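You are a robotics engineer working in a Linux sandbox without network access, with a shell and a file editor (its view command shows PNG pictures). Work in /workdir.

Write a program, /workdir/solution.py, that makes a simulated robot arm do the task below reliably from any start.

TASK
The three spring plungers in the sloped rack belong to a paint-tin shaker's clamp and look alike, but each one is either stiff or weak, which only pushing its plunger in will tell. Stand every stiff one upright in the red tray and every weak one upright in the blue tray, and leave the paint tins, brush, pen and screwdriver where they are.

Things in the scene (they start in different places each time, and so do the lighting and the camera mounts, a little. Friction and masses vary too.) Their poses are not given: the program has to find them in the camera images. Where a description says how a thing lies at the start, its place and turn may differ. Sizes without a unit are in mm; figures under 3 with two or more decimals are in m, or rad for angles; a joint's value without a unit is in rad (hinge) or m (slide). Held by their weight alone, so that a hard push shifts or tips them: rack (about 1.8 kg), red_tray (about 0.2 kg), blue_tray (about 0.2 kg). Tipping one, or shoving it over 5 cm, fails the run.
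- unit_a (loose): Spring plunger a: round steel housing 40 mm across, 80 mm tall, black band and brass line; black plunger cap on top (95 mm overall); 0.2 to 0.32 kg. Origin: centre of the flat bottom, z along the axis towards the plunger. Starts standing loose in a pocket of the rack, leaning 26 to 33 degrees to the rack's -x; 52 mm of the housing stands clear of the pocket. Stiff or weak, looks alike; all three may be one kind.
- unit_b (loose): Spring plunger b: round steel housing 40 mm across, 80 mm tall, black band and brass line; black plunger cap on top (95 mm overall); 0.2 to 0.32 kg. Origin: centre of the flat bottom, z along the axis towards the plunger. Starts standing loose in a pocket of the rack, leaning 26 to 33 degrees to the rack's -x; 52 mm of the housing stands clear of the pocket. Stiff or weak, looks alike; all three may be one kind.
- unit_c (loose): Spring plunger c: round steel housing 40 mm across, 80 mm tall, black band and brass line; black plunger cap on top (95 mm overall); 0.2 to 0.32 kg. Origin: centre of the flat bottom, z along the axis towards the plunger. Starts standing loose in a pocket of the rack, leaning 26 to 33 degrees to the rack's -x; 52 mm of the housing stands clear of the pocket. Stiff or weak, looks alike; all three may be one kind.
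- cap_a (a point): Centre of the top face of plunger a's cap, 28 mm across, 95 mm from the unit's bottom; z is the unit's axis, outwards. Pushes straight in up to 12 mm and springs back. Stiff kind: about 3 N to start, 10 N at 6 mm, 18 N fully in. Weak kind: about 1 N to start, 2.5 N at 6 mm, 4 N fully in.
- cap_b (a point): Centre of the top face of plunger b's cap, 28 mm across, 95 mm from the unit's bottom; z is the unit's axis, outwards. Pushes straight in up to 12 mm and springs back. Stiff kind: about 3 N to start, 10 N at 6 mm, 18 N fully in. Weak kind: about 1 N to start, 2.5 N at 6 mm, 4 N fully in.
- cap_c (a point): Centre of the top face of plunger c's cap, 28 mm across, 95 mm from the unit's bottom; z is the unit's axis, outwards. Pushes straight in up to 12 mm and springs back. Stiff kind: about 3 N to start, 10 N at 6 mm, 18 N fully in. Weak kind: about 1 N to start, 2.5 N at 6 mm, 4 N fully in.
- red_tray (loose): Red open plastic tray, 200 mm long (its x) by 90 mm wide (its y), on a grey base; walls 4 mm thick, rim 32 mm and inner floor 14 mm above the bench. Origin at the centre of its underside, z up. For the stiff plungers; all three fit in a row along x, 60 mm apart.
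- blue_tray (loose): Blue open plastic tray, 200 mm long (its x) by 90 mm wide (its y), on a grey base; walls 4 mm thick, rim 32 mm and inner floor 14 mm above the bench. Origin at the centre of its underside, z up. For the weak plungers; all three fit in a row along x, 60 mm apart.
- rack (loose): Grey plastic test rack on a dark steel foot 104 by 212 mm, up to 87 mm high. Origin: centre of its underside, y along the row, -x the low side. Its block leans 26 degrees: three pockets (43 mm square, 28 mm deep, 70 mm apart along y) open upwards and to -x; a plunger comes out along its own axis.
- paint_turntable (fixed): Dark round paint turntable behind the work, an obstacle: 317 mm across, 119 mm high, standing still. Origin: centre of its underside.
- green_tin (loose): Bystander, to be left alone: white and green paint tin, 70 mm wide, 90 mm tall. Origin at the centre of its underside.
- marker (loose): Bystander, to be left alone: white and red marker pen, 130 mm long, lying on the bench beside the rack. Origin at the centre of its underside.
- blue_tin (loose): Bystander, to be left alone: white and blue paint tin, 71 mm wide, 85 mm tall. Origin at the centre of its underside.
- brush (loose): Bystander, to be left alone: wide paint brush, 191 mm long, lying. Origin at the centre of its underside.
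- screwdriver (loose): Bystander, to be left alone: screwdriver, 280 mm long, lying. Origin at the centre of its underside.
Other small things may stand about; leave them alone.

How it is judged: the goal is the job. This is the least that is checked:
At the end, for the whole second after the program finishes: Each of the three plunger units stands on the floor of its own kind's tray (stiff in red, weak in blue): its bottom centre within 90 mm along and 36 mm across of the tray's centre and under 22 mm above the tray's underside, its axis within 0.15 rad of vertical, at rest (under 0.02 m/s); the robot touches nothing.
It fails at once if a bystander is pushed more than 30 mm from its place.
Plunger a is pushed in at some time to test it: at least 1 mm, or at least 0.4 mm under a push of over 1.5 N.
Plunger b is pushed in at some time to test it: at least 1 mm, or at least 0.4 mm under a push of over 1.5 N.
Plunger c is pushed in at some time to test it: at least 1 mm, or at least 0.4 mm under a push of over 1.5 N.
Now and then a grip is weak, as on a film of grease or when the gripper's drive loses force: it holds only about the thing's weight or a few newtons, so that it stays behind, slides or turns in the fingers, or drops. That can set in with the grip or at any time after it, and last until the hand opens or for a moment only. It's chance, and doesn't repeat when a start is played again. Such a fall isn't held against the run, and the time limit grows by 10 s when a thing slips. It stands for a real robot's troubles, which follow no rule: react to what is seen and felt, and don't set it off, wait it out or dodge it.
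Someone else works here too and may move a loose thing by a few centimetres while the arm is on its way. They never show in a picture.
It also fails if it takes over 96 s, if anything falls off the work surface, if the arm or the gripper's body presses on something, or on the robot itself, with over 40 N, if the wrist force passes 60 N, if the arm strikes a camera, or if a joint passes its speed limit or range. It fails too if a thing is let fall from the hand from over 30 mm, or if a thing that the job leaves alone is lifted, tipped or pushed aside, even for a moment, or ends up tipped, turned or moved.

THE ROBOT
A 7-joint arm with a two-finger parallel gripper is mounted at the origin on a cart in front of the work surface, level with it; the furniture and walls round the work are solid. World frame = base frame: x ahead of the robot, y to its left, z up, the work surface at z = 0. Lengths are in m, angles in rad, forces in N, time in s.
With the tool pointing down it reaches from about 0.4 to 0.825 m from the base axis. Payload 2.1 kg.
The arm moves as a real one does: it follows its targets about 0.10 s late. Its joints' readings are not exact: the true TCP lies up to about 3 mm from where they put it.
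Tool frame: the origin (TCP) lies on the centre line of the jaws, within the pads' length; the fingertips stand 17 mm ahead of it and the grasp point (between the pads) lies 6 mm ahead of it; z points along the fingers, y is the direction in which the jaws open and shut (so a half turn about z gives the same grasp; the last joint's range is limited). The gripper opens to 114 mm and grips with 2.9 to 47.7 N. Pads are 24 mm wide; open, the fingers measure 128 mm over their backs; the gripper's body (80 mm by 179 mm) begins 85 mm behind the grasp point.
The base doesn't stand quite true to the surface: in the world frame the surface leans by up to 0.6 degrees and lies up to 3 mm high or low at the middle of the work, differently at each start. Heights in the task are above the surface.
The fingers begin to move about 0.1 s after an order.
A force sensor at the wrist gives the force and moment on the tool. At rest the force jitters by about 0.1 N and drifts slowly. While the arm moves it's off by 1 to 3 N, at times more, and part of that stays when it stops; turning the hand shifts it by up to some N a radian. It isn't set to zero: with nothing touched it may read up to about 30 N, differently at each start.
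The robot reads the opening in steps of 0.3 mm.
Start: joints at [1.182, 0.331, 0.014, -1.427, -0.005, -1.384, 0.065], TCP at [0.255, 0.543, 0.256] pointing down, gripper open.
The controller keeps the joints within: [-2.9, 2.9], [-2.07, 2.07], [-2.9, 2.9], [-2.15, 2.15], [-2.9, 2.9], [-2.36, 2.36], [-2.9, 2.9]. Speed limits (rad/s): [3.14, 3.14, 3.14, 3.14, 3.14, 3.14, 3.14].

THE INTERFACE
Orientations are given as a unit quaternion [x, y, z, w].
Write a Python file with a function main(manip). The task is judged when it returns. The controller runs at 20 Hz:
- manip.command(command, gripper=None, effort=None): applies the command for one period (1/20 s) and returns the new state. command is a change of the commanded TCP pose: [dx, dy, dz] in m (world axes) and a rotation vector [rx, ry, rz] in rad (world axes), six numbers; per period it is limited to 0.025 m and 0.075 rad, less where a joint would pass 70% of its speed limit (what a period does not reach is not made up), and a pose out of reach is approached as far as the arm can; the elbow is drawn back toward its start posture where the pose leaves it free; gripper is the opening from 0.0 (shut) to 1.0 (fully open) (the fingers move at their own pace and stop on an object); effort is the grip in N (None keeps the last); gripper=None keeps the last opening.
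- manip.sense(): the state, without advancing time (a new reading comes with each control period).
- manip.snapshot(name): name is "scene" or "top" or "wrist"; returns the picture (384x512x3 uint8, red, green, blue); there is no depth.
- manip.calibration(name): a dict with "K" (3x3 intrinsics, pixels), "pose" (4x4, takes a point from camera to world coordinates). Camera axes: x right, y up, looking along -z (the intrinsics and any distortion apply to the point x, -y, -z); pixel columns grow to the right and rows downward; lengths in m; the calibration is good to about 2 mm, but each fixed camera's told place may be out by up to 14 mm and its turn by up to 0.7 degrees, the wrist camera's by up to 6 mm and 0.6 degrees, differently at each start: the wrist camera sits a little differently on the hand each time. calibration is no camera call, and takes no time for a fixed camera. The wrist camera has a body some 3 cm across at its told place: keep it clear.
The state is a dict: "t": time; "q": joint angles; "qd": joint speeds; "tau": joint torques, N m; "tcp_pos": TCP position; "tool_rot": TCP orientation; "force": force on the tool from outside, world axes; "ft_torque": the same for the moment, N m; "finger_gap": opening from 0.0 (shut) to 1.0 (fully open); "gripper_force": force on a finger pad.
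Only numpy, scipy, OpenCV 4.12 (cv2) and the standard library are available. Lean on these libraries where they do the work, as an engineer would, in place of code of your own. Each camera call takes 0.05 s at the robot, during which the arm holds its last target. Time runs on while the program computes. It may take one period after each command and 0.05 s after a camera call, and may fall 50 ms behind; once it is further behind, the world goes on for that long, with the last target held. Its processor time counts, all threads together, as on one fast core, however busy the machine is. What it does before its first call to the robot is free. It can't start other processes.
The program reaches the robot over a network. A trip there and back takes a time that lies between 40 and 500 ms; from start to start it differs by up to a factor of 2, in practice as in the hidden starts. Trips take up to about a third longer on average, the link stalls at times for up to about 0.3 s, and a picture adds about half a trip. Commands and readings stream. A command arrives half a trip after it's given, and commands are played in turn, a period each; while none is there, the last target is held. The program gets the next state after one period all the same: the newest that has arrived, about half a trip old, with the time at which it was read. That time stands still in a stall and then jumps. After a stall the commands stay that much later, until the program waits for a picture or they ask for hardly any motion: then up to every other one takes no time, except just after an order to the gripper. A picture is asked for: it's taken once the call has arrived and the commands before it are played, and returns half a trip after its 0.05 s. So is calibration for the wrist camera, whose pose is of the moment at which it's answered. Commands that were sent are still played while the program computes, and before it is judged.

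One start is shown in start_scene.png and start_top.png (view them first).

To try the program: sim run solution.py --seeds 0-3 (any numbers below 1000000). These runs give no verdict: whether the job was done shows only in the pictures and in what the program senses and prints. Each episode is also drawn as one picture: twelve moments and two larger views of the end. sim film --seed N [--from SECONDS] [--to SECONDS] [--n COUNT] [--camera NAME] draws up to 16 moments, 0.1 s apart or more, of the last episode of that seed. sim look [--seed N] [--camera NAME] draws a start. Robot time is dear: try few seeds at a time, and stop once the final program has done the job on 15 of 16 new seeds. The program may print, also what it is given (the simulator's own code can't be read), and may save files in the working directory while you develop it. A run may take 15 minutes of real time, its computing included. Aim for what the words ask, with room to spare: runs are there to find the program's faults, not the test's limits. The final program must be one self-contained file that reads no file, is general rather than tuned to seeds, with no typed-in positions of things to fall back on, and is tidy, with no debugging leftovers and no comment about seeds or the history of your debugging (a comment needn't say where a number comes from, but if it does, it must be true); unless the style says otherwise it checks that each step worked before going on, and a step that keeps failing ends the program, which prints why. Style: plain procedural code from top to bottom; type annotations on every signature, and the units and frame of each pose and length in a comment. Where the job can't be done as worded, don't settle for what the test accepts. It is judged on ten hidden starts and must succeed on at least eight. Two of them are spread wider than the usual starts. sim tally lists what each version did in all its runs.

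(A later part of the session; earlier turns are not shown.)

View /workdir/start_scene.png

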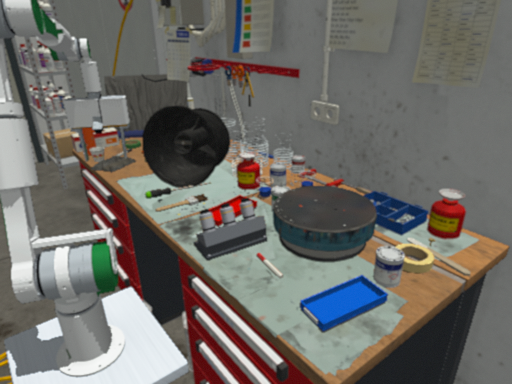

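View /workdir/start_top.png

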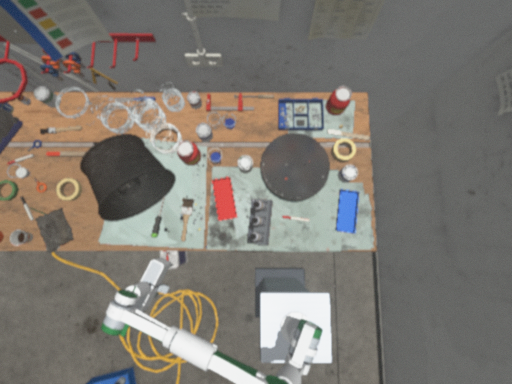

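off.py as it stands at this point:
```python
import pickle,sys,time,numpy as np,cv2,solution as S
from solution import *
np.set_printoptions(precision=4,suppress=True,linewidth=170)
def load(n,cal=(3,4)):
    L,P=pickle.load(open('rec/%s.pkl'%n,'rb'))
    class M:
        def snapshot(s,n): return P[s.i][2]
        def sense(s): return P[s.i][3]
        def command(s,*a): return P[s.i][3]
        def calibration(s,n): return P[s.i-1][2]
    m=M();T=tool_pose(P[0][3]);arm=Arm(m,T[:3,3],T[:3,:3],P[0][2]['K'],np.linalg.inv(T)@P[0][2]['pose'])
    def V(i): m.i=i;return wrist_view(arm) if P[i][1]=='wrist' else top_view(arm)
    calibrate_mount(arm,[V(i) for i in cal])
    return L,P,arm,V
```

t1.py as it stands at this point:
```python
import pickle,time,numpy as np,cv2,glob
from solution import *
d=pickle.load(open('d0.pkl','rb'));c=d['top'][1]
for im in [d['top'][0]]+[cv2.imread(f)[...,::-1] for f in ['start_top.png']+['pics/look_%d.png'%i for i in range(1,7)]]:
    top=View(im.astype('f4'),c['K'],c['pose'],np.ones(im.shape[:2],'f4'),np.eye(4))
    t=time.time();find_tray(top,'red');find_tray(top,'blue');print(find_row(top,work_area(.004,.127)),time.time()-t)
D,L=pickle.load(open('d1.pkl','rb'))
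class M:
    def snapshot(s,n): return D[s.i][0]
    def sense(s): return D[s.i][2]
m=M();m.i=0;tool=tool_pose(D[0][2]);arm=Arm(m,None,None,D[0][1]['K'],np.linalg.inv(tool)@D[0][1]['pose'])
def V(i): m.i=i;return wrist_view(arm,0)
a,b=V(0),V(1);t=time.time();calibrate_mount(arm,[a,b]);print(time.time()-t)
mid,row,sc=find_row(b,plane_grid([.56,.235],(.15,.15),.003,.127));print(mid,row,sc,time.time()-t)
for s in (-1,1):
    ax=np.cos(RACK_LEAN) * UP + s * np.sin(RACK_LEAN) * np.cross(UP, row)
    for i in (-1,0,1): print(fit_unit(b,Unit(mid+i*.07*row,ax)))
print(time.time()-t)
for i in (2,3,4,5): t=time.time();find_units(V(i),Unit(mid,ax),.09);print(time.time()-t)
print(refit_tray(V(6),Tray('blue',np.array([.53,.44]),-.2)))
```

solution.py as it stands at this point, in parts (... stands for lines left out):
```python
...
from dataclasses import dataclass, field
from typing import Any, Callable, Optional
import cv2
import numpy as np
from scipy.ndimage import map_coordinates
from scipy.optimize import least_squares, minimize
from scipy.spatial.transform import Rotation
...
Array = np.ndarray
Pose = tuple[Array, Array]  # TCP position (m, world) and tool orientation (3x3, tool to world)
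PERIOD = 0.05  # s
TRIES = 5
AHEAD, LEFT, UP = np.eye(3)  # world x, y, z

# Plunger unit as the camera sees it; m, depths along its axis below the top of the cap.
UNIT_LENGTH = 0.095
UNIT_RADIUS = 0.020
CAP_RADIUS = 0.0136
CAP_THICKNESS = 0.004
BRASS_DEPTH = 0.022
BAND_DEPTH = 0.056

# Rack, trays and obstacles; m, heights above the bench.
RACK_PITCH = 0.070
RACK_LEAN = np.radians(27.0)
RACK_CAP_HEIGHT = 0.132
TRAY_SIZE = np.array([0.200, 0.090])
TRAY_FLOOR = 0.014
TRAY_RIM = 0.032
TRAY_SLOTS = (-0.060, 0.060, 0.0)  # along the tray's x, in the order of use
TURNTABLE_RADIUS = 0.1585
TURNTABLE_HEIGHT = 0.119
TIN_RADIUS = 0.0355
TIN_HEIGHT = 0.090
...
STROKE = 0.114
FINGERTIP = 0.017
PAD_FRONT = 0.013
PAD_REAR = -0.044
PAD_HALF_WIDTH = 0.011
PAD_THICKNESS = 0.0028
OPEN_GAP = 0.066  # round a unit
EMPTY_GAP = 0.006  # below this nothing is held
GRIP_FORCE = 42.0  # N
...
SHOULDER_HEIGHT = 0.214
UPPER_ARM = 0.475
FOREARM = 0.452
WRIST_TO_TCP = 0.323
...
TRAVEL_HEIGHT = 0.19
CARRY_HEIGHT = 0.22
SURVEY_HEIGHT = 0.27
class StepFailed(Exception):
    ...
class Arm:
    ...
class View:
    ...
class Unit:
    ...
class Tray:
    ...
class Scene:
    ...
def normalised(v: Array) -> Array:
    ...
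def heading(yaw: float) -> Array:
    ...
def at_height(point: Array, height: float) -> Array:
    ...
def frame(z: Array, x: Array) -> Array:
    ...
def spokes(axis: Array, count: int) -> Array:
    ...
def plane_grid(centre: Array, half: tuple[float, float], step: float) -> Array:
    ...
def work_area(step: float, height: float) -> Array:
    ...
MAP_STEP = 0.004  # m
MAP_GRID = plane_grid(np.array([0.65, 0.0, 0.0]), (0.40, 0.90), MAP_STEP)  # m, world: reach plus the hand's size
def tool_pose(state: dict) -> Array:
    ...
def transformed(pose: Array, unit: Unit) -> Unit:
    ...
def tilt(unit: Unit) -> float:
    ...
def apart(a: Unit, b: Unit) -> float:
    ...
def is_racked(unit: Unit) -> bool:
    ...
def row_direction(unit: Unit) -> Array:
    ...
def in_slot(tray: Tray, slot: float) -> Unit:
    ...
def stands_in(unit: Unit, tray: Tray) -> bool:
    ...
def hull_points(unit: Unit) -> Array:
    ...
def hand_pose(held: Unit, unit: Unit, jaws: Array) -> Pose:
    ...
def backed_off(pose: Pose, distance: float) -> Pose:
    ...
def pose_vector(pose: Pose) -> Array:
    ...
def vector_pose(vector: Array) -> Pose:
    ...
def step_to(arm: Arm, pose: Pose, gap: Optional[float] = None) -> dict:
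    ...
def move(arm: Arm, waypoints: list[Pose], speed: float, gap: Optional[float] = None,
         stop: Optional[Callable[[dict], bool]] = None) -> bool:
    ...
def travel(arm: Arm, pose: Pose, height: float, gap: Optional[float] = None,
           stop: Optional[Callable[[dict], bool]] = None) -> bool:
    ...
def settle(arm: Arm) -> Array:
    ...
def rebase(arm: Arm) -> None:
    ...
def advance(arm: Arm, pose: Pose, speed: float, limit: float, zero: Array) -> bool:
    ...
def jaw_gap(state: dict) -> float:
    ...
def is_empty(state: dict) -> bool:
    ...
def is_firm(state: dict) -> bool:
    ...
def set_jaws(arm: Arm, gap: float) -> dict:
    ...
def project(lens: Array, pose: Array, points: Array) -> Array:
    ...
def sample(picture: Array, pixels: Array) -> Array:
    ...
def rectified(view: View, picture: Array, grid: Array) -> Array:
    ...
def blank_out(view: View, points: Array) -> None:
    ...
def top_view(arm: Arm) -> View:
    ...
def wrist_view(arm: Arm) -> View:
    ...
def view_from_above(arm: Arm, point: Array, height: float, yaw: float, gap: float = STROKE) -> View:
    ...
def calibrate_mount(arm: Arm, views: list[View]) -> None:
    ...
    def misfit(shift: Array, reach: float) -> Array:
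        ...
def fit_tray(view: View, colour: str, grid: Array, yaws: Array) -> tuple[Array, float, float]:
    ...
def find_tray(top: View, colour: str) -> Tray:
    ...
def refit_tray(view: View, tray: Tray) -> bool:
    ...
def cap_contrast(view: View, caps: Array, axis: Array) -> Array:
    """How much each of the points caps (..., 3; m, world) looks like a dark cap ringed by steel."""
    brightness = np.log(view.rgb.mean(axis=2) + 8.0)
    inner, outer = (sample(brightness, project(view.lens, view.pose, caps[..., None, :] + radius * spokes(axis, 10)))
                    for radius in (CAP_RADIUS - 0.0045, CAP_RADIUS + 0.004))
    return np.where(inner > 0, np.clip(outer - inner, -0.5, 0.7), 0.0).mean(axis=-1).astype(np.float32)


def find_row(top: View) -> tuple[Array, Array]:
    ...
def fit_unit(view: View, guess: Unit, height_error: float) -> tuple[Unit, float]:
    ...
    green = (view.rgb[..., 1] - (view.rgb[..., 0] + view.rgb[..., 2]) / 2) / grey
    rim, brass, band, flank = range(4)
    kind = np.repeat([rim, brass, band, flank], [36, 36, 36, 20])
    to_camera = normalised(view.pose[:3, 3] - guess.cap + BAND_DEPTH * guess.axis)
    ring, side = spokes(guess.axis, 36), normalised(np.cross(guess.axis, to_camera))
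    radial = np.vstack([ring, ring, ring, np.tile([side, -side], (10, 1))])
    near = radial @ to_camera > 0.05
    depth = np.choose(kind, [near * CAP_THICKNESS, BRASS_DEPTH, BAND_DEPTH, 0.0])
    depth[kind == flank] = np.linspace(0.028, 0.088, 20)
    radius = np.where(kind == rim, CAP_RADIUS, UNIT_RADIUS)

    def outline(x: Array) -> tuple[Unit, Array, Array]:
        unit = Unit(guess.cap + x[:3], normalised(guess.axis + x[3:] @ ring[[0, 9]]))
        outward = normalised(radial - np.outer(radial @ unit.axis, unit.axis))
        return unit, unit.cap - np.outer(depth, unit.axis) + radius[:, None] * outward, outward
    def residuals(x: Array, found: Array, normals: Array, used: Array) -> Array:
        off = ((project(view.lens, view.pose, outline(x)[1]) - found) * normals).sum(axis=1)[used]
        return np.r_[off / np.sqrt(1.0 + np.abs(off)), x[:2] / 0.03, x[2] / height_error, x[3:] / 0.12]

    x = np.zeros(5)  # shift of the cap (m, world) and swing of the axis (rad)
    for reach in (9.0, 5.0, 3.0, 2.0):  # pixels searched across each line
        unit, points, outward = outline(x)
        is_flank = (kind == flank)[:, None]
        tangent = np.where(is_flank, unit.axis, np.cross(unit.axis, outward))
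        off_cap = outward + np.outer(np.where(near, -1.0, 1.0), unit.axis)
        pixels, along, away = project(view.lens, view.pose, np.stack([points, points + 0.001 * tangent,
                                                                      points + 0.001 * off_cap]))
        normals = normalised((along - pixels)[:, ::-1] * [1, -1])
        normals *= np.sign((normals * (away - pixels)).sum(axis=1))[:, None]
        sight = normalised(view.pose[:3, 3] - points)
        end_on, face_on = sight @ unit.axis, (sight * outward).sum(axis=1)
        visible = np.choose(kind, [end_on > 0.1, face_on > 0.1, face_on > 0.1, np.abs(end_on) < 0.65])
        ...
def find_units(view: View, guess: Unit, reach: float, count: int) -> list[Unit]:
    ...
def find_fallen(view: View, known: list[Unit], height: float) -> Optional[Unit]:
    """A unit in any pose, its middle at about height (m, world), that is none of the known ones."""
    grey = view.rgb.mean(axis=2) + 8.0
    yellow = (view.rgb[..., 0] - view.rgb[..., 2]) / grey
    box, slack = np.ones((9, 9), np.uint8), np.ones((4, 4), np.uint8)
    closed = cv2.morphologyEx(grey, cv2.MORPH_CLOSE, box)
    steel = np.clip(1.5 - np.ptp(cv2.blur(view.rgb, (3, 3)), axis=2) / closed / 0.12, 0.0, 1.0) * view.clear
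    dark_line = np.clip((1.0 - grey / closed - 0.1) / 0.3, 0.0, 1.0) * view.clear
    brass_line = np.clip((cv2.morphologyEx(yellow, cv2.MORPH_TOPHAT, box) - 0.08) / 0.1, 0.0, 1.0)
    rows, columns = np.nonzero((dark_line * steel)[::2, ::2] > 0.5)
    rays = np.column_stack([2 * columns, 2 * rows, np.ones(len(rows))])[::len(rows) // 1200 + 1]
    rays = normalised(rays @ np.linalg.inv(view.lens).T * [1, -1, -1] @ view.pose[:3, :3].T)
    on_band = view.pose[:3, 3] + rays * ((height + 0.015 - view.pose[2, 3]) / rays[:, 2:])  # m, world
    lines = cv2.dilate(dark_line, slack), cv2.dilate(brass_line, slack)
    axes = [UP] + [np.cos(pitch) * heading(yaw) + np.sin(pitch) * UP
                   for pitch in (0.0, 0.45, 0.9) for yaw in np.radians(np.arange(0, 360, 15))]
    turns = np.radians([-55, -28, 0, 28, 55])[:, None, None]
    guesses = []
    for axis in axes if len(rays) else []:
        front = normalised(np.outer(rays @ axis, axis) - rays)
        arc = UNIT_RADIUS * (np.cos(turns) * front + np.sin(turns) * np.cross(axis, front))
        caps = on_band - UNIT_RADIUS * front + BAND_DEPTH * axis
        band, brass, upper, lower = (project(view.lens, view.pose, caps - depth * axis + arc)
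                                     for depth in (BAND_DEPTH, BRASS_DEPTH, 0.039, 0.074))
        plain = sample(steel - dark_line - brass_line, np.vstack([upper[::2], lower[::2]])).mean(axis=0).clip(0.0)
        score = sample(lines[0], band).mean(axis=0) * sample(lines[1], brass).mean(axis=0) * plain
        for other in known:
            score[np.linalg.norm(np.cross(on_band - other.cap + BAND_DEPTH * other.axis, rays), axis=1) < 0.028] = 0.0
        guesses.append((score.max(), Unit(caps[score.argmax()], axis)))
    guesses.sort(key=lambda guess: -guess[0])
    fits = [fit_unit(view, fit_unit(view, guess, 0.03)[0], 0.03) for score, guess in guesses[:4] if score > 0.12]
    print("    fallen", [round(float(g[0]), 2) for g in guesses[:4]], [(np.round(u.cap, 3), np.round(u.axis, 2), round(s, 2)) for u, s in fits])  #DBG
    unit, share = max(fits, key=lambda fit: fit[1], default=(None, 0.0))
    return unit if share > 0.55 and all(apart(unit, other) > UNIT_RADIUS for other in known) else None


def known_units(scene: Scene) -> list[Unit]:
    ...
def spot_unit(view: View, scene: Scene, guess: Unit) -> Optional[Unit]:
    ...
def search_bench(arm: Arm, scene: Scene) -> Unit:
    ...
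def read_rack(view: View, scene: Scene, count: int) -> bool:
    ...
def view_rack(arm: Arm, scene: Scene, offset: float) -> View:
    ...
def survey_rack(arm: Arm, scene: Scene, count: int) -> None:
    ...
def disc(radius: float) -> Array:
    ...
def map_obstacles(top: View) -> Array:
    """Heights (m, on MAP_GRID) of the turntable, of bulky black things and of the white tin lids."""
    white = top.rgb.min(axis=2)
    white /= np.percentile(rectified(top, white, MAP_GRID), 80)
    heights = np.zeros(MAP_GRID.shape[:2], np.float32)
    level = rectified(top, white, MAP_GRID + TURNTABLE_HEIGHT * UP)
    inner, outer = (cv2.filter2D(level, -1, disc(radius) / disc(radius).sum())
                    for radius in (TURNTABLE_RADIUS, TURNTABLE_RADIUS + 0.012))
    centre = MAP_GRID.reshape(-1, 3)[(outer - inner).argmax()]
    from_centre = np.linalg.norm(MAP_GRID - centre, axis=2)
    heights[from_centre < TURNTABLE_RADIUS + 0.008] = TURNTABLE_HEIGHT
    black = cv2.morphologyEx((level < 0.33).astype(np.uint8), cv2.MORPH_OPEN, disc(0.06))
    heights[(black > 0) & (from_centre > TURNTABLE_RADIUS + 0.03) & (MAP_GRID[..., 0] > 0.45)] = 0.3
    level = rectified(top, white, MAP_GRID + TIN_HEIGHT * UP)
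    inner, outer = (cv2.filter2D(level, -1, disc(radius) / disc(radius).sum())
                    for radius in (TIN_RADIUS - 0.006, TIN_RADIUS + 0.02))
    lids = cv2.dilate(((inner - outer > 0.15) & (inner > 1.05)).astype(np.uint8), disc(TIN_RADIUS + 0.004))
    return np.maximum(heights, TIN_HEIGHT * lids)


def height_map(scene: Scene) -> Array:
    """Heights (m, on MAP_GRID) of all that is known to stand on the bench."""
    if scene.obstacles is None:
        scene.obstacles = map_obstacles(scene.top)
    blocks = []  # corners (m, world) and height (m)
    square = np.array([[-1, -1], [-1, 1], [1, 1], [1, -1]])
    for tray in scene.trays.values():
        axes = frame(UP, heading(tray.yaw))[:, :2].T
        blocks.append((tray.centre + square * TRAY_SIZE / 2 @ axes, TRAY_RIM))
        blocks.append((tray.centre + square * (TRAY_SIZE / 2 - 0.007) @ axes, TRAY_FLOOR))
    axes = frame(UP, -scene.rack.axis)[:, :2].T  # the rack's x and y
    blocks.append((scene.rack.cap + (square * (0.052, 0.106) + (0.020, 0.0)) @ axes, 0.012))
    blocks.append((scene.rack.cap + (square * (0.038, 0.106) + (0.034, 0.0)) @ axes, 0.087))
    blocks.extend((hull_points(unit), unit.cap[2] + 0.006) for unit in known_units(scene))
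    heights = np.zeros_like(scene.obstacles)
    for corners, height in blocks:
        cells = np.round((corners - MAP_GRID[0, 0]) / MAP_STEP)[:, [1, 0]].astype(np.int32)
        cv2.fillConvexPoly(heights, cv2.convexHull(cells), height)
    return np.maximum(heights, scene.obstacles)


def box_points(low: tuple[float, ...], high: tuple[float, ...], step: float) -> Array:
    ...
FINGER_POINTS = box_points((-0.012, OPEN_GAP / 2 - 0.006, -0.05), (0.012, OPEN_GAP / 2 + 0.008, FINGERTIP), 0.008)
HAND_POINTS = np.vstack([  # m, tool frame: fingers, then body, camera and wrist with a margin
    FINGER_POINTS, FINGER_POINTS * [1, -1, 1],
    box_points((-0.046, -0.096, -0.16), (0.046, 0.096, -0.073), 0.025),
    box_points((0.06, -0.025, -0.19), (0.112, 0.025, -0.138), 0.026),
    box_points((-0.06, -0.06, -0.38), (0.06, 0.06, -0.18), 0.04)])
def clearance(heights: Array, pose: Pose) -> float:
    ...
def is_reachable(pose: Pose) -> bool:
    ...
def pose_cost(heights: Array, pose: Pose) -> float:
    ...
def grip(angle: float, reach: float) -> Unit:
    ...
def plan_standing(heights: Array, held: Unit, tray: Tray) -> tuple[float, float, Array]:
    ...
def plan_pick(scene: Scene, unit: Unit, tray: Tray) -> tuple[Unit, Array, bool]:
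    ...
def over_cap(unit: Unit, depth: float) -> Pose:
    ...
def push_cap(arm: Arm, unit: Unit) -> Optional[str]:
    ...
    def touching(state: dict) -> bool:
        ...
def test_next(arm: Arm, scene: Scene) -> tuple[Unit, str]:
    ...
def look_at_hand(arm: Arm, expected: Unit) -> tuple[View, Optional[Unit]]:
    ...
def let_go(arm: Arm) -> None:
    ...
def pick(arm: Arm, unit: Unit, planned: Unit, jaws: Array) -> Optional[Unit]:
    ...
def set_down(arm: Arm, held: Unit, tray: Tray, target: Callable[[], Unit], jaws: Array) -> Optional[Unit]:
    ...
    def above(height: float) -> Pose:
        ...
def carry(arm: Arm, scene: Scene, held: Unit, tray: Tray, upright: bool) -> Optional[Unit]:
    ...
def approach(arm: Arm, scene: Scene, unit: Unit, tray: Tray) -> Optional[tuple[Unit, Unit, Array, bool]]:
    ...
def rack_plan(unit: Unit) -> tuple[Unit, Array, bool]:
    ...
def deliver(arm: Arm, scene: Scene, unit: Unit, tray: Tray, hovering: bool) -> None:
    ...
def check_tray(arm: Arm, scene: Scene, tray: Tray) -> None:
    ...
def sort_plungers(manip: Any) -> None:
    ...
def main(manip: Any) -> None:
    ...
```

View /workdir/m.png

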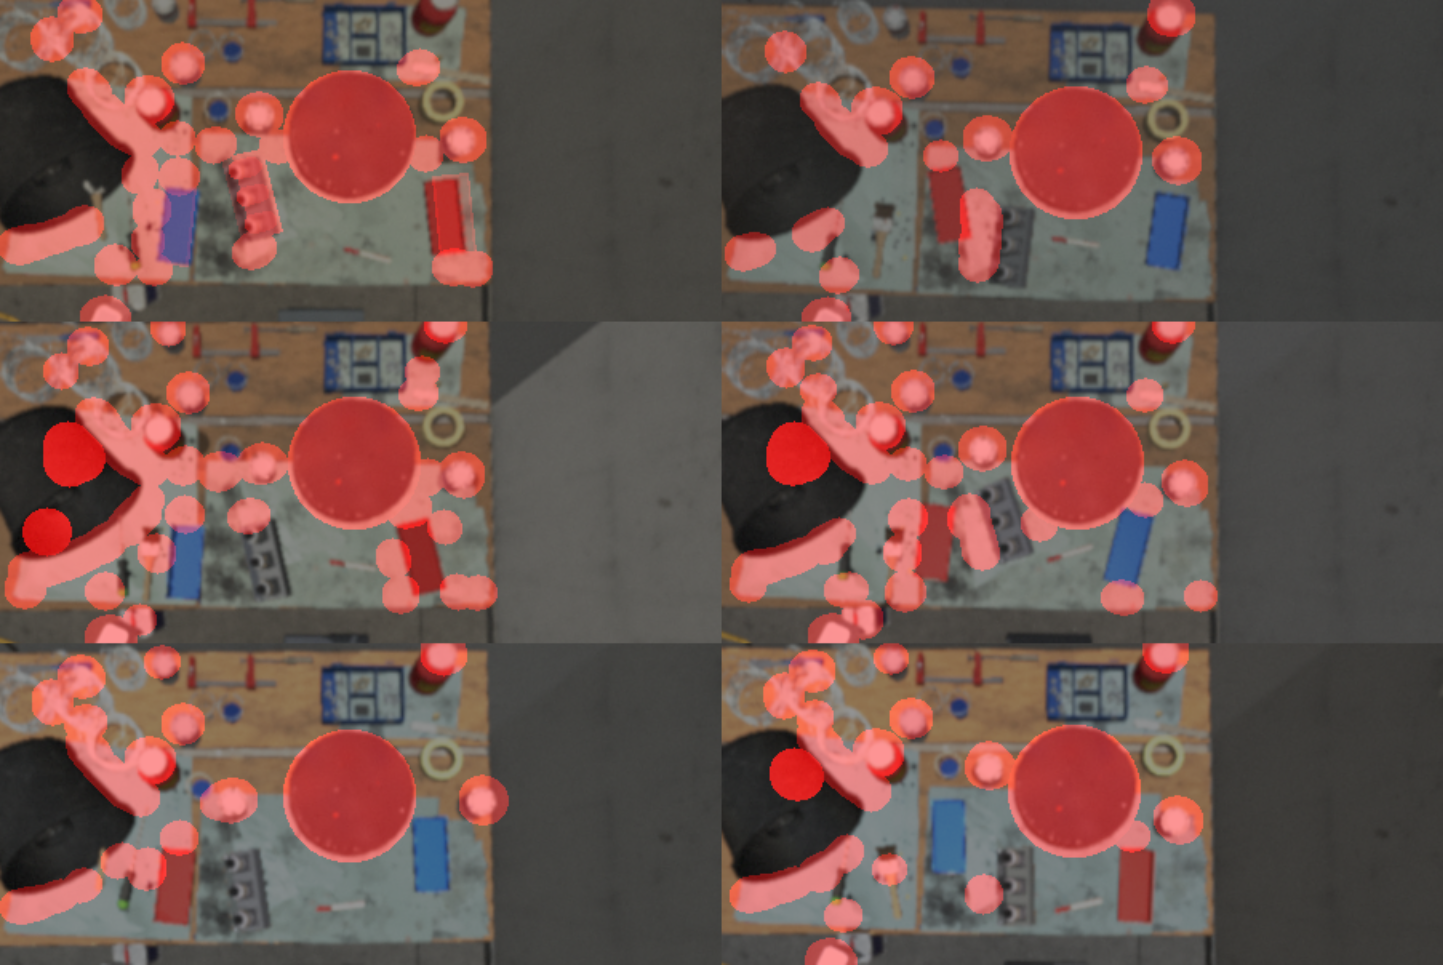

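```bash
cd /workdir; python3 - <<'E'
s=open('solution.py').read()
a=s.index("    level = rectified(top, white, MAP_GRID + TIN_HEIGHT");b=s.index("def height_map")
s=s[:a]+'''    level = rectified(top, white - 3.0 * np.ptp(top.rgb, axis=2) / top.rgb.max(axis=2).clip(1.0), MAP_GRID + TIN_HEIGHT * UP)
    level = cv2.morphologyEx(cv2.blur(level, (3, 3)), cv2.MORPH_OPEN, disc(TIN_RADIUS / 2))
    lids = (cv2.morphologyEx(level, cv2.MORPH_TOPHAT, disc(TIN_RADIUS + 0.01)) > 0.15) & (level > 1.0)
    return np.maximum(heights, TIN_HEIGHT * cv2.dilate(lids.astype(np.float32), disc(0.016)))


'''+s[b:]
s=s.replace("level < 0.33","level < 0.47")
open('solution.py','w').write(s)
E
cat > t3.py <<'E'
from off import *
L,P,arm,V=load(1)
top=V(2);out=[]
for im in [top.rgb]+[cv2.imread(f)[...,::-1].astype('f4') for f in ['start_top.png']+['pics/look_%d.png'%i for i in range(2,6)]]:
    top.rgb=im;h=map_obstacles(top)
    r=rectified(top,im,MAP_GRID+.1*UP)*.6;r[...,0]+=np.sqrt(h)*350;out.append(np.clip(r,0,255)[::-1,::-1,::-1].astype('u1'))
A=cv2.resize(np.vstack([np.hstack(out[i:i+2]) for i in (0,2,4)]),(1440,960))
out=[]
for i in (8,20,26):
    v=V(i);u=find_fallen(v,[],.035);im=cv2.resize(P[i][2],None,fx=4,fy=4,interpolation=cv2.INTER_CUBIC)
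    for d,r in ((0,.0136),(.022,.02),(.056,.02),(.095,.02)):
        for p in project(v.lens,v.pose,u.cap-d*u.axis+r*spokes(u.axis,30)): cv2.circle(im,tuple(int(a) for a in p*4+2),1,(255,0,0),-1)
    c=(project(v.lens,v.pose,u.cap-.047*u.axis)*4).astype(int);out.append(im[c[1]-150:c[1]+150,c[0]-240:c[0]+240,::-1])
cv2.imwrite('m.png',np.vstack([A,np.hstack(out)]))
E
python3 t3.py >/dev/null
```

View /workdir/m.png

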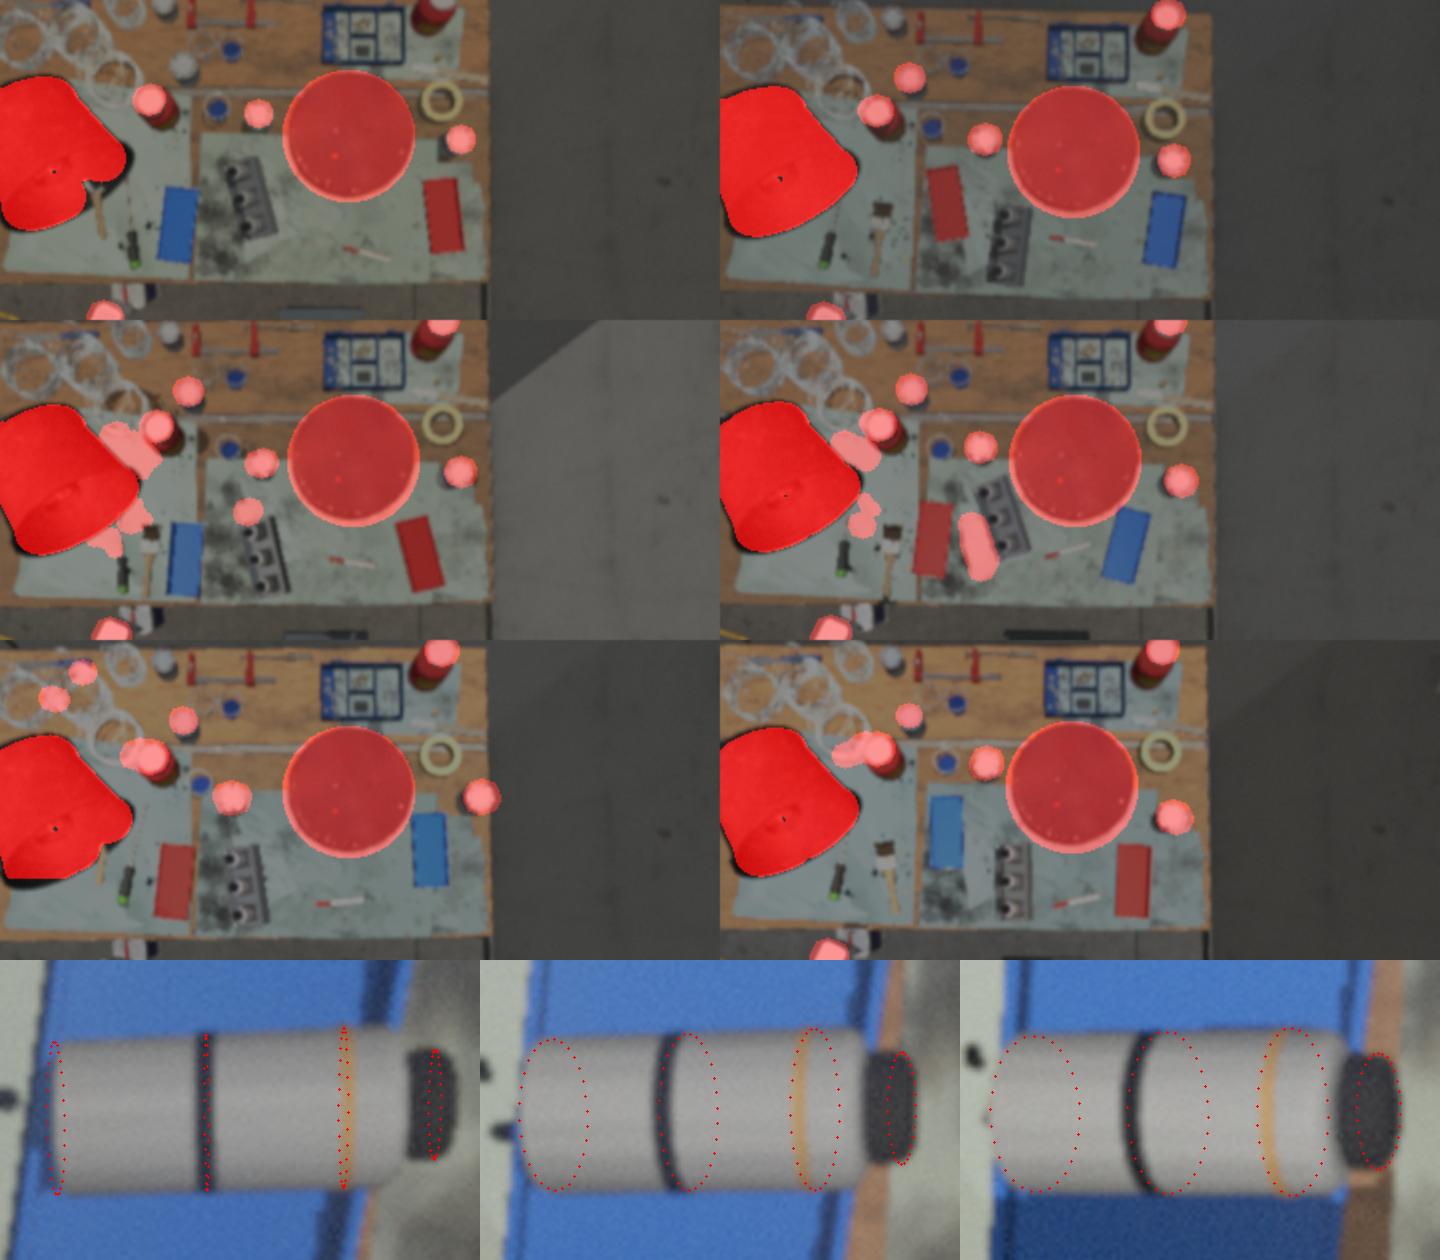

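```bash
cd /workdir; python3 - <<'E'
s=open('solution.py').read()
s=s.replace("CAP_RADIUS = 0.0136\nCAP_THICKNESS = 0.004\nBRASS_DEPTH = 0.022\nBAND_DEPTH = 0.056","CAP_RADIUS = 0.0137\nCAP_SIDE = (0.0045, 0.010)  # where the domed cap has its full radius\nBRASS_DEPTH = 0.0265\nBAND_DEPTH = 0.060")
s=s.replace("near * CAP_THICKNESS","np.choose(near, CAP_SIDE)").replace("np.linspace(0.028, 0.088, 20)","np.linspace(0.032, 0.088, 20)")
s=s.replace("[end_on > 0.1, face_on","[end_on > np.where(near, 0.15, 0.45), face_on")
s=s.replace("(BAND_DEPTH, BRASS_DEPTH, 0.039, 0.074)","(BAND_DEPTH, BRASS_DEPTH, 0.043, 0.078)")
s=s.replace("RACK_CAP_HEIGHT = 0.132","RACK_CAP_HEIGHT = 0.134")
s=s.replace("""    inner, outer = (sample(brightness, project(view.lens, view.pose, caps[..., None, :] + radius * spokes(axis, 10)))
""","""    centres = caps[..., None, :] - np.mean(CAP_SIDE) * axis
    inner, outer = (sample(brightness, project(view.lens, view.pose, centres + radius * spokes(axis, 10)))
""")
s=s.replace("    lids = (cv2","    print(sorted((round(float(cv2.morphologyEx(level, cv2.MORPH_TOPHAT, disc(TIN_RADIUS + 0.01))[m].max()),2),round(float(level[m].max()),2),MAP_GRID[m].mean(0)[:2].round(2).tolist()) for cc in [cv2.connectedComponents(((cv2.morphologyEx(level, cv2.MORPH_TOPHAT, disc(TIN_RADIUS + 0.01)) > 0.15) & (level > 1.0)).astype('u1'))] for m in [cc[1]==k for k in range(1,cc[0])] if .4<MAP_GRID[m][:,0].mean()<.85 and MAP_GRID[m][:,1].mean()<.45)) #TMP\n    lids = (cv2")
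open('solution.py','w').write(s)
E
python3 t3.py | cut -c1-330; sed -i '/#TMP/d' solution.py; cat > t4.py <<'E'
from off import *
for n,idx in ((0,(5,6,11,12)),(1,(5,6,11,12))):
    L,P,arm,V=load(n)
    c=[(a[2]['tcp_pos']+b[2]['tcp_pos'])/2+tool_pose(a[2])[:3,2]*.017 for a,b in zip(L,L[1:]) if a[2]['gripper_force']<.1<b[2]['gripper_force'] and b[2]['finger_gap']<.05]
    for j,i in enumerate(idx):
        v=V(i);u=find_units(v,Unit(c[j//2],-v.tool[:3,2]),.015,1)[0];print((u.cap-c[j//2])@u.axis)
    arm.manip.i=7;look_at_hand(arm,grip(0,.012))
    if n==0: find_units(V(10),Unit(np.array([.508,-.264,.109]),UP),.03,1)
E
python3 t4.py
```

```text
wrist camera shift [1.3 3.3 0.9] mm, contrast 0.045
[(1.77, 1.04, [0.77, 0.25]), (1.8, 1.11, [0.7, -0.25])]
[(1.62, 1.28, [0.7, 0.24]), (1.62, 1.3, [0.65, -0.24])]
[(0.44, 1.04, [0.57, 0.28]), (0.68, 1.16, [0.69, 0.25]), (1.43, 1.15, [0.67, -0.25])]
[(0.52, 1.07, [0.48, 0.26]), (1.14, 1.22, [0.65, -0.25]), (1.85, 1.23, [0.73, 0.25])]
[(0.85, 1.28, [0.66, 0.32]), (1.59, 1.04, [0.85, 0.44]), (1.67, 1.29, [0.66, -0.31])]
[(1.03, 1.3, [0.61, -0.24]), (1.93, 1.28, [0.74, 0.23])]
    fallen [0.89, 0.86, 0.7, 0.46] [(array([0.492, 0.409, 0.049]), array([ 0.07, -0.97,  0.22]), 1.0), (array([0.492, 0.409, 0.049]), array([ 0.07, -0.97,  0.22]), 1.0), (array([0.492, 0.409, 0.049]), array([ 0.07, -0.97,  0.23]), 1.0), (array([0.492, 0.409, 0.049]), array([ 0.07, -0.97,  0.22]), 0.99)]
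    fallen [0.98, 0.94, 0.54, 0.48] [(array([0.5  , 0.412, 0.053]), array([ 0.06, -0.97,  0.24]), 0.98), (array([0.5  , 0.412, 0.054]), array([ 0.06, -0.97,  0.25]), 0.98), (array([0.5  , 0.412, 0.053]), array([ 0.06, -0.97,  0.25]), 0.98), (array([0.5  , 0.412, 0.053]), array([ 0.06, -0.97,  0.24]), 0.98)]
    fallen [1.0, 0.83, 0.54, 0.52] [(array([0.497, 0.414, 0.042]), array([ 0.05, -0.98,  0.17]), 0.99), (array([0.497, 0.413, 0.044]), array([ 0.05, -0.98,  0.19]), 0.97), (array([0.497, 0.413, 0.043]), array([ 0.05, -0.98,  0.18]), 0.99), (array([0.497, 0.414, 0.042]), array([ 0.05, -0.98,  0.17]), 0.97)]
wrist camera shift [ 2.1 -2.5  1.5] mm, contrast 0.059
    unit [0.4861 0.2655 0.1343] [0.161 0.397 0.904] 0.98
-0.0004763325524518851
    unit [0.4868 0.2659 0.136 ] [0.164 0.396 0.904] 1.00
0.0013269507041286063
    unit [0.551  0.2387 0.1344] [0.163 0.397 0.903] 0.98
-0.0008869092410470901
    unit [0.5516 0.2397 0.1361] [0.164 0.394 0.904] 1.00
0.0012278577323723
  held [ -3.1   0.  -32.5] [-0.002  0.011 -1.   ] 1.00 (0.0, np.float64(0.0)) t 10.8333
    unit [ 0.5075 -0.264   0.1097] [-0.001 -0.015  1.   ] 0.94
wrist camera shift [1.3 3.3 0.9] mm, contrast 0.045
    unit [0.4912 0.2711 0.1335] [-0.106  0.424  0.899] 0.96
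0.00018210842875505175
    unit [0.4912 0.2718 0.1347] [-0.104  0.421  0.901] 0.97
0.0015470717508571964
    unit [0.558  0.2897 0.1316] [-0.109  0.42   0.901] 0.98
-0.0009607230344415973
    unit [0.5589 0.2894 0.1333] [-0.107  0.421  0.901] 0.98
0.00036374928356495127
  held [ -0.4  -0.6 -39.1] [-0.009 -0.005 -1.   ] 0.96 (0.0, np.float64(0.0)) t 11.4583
```

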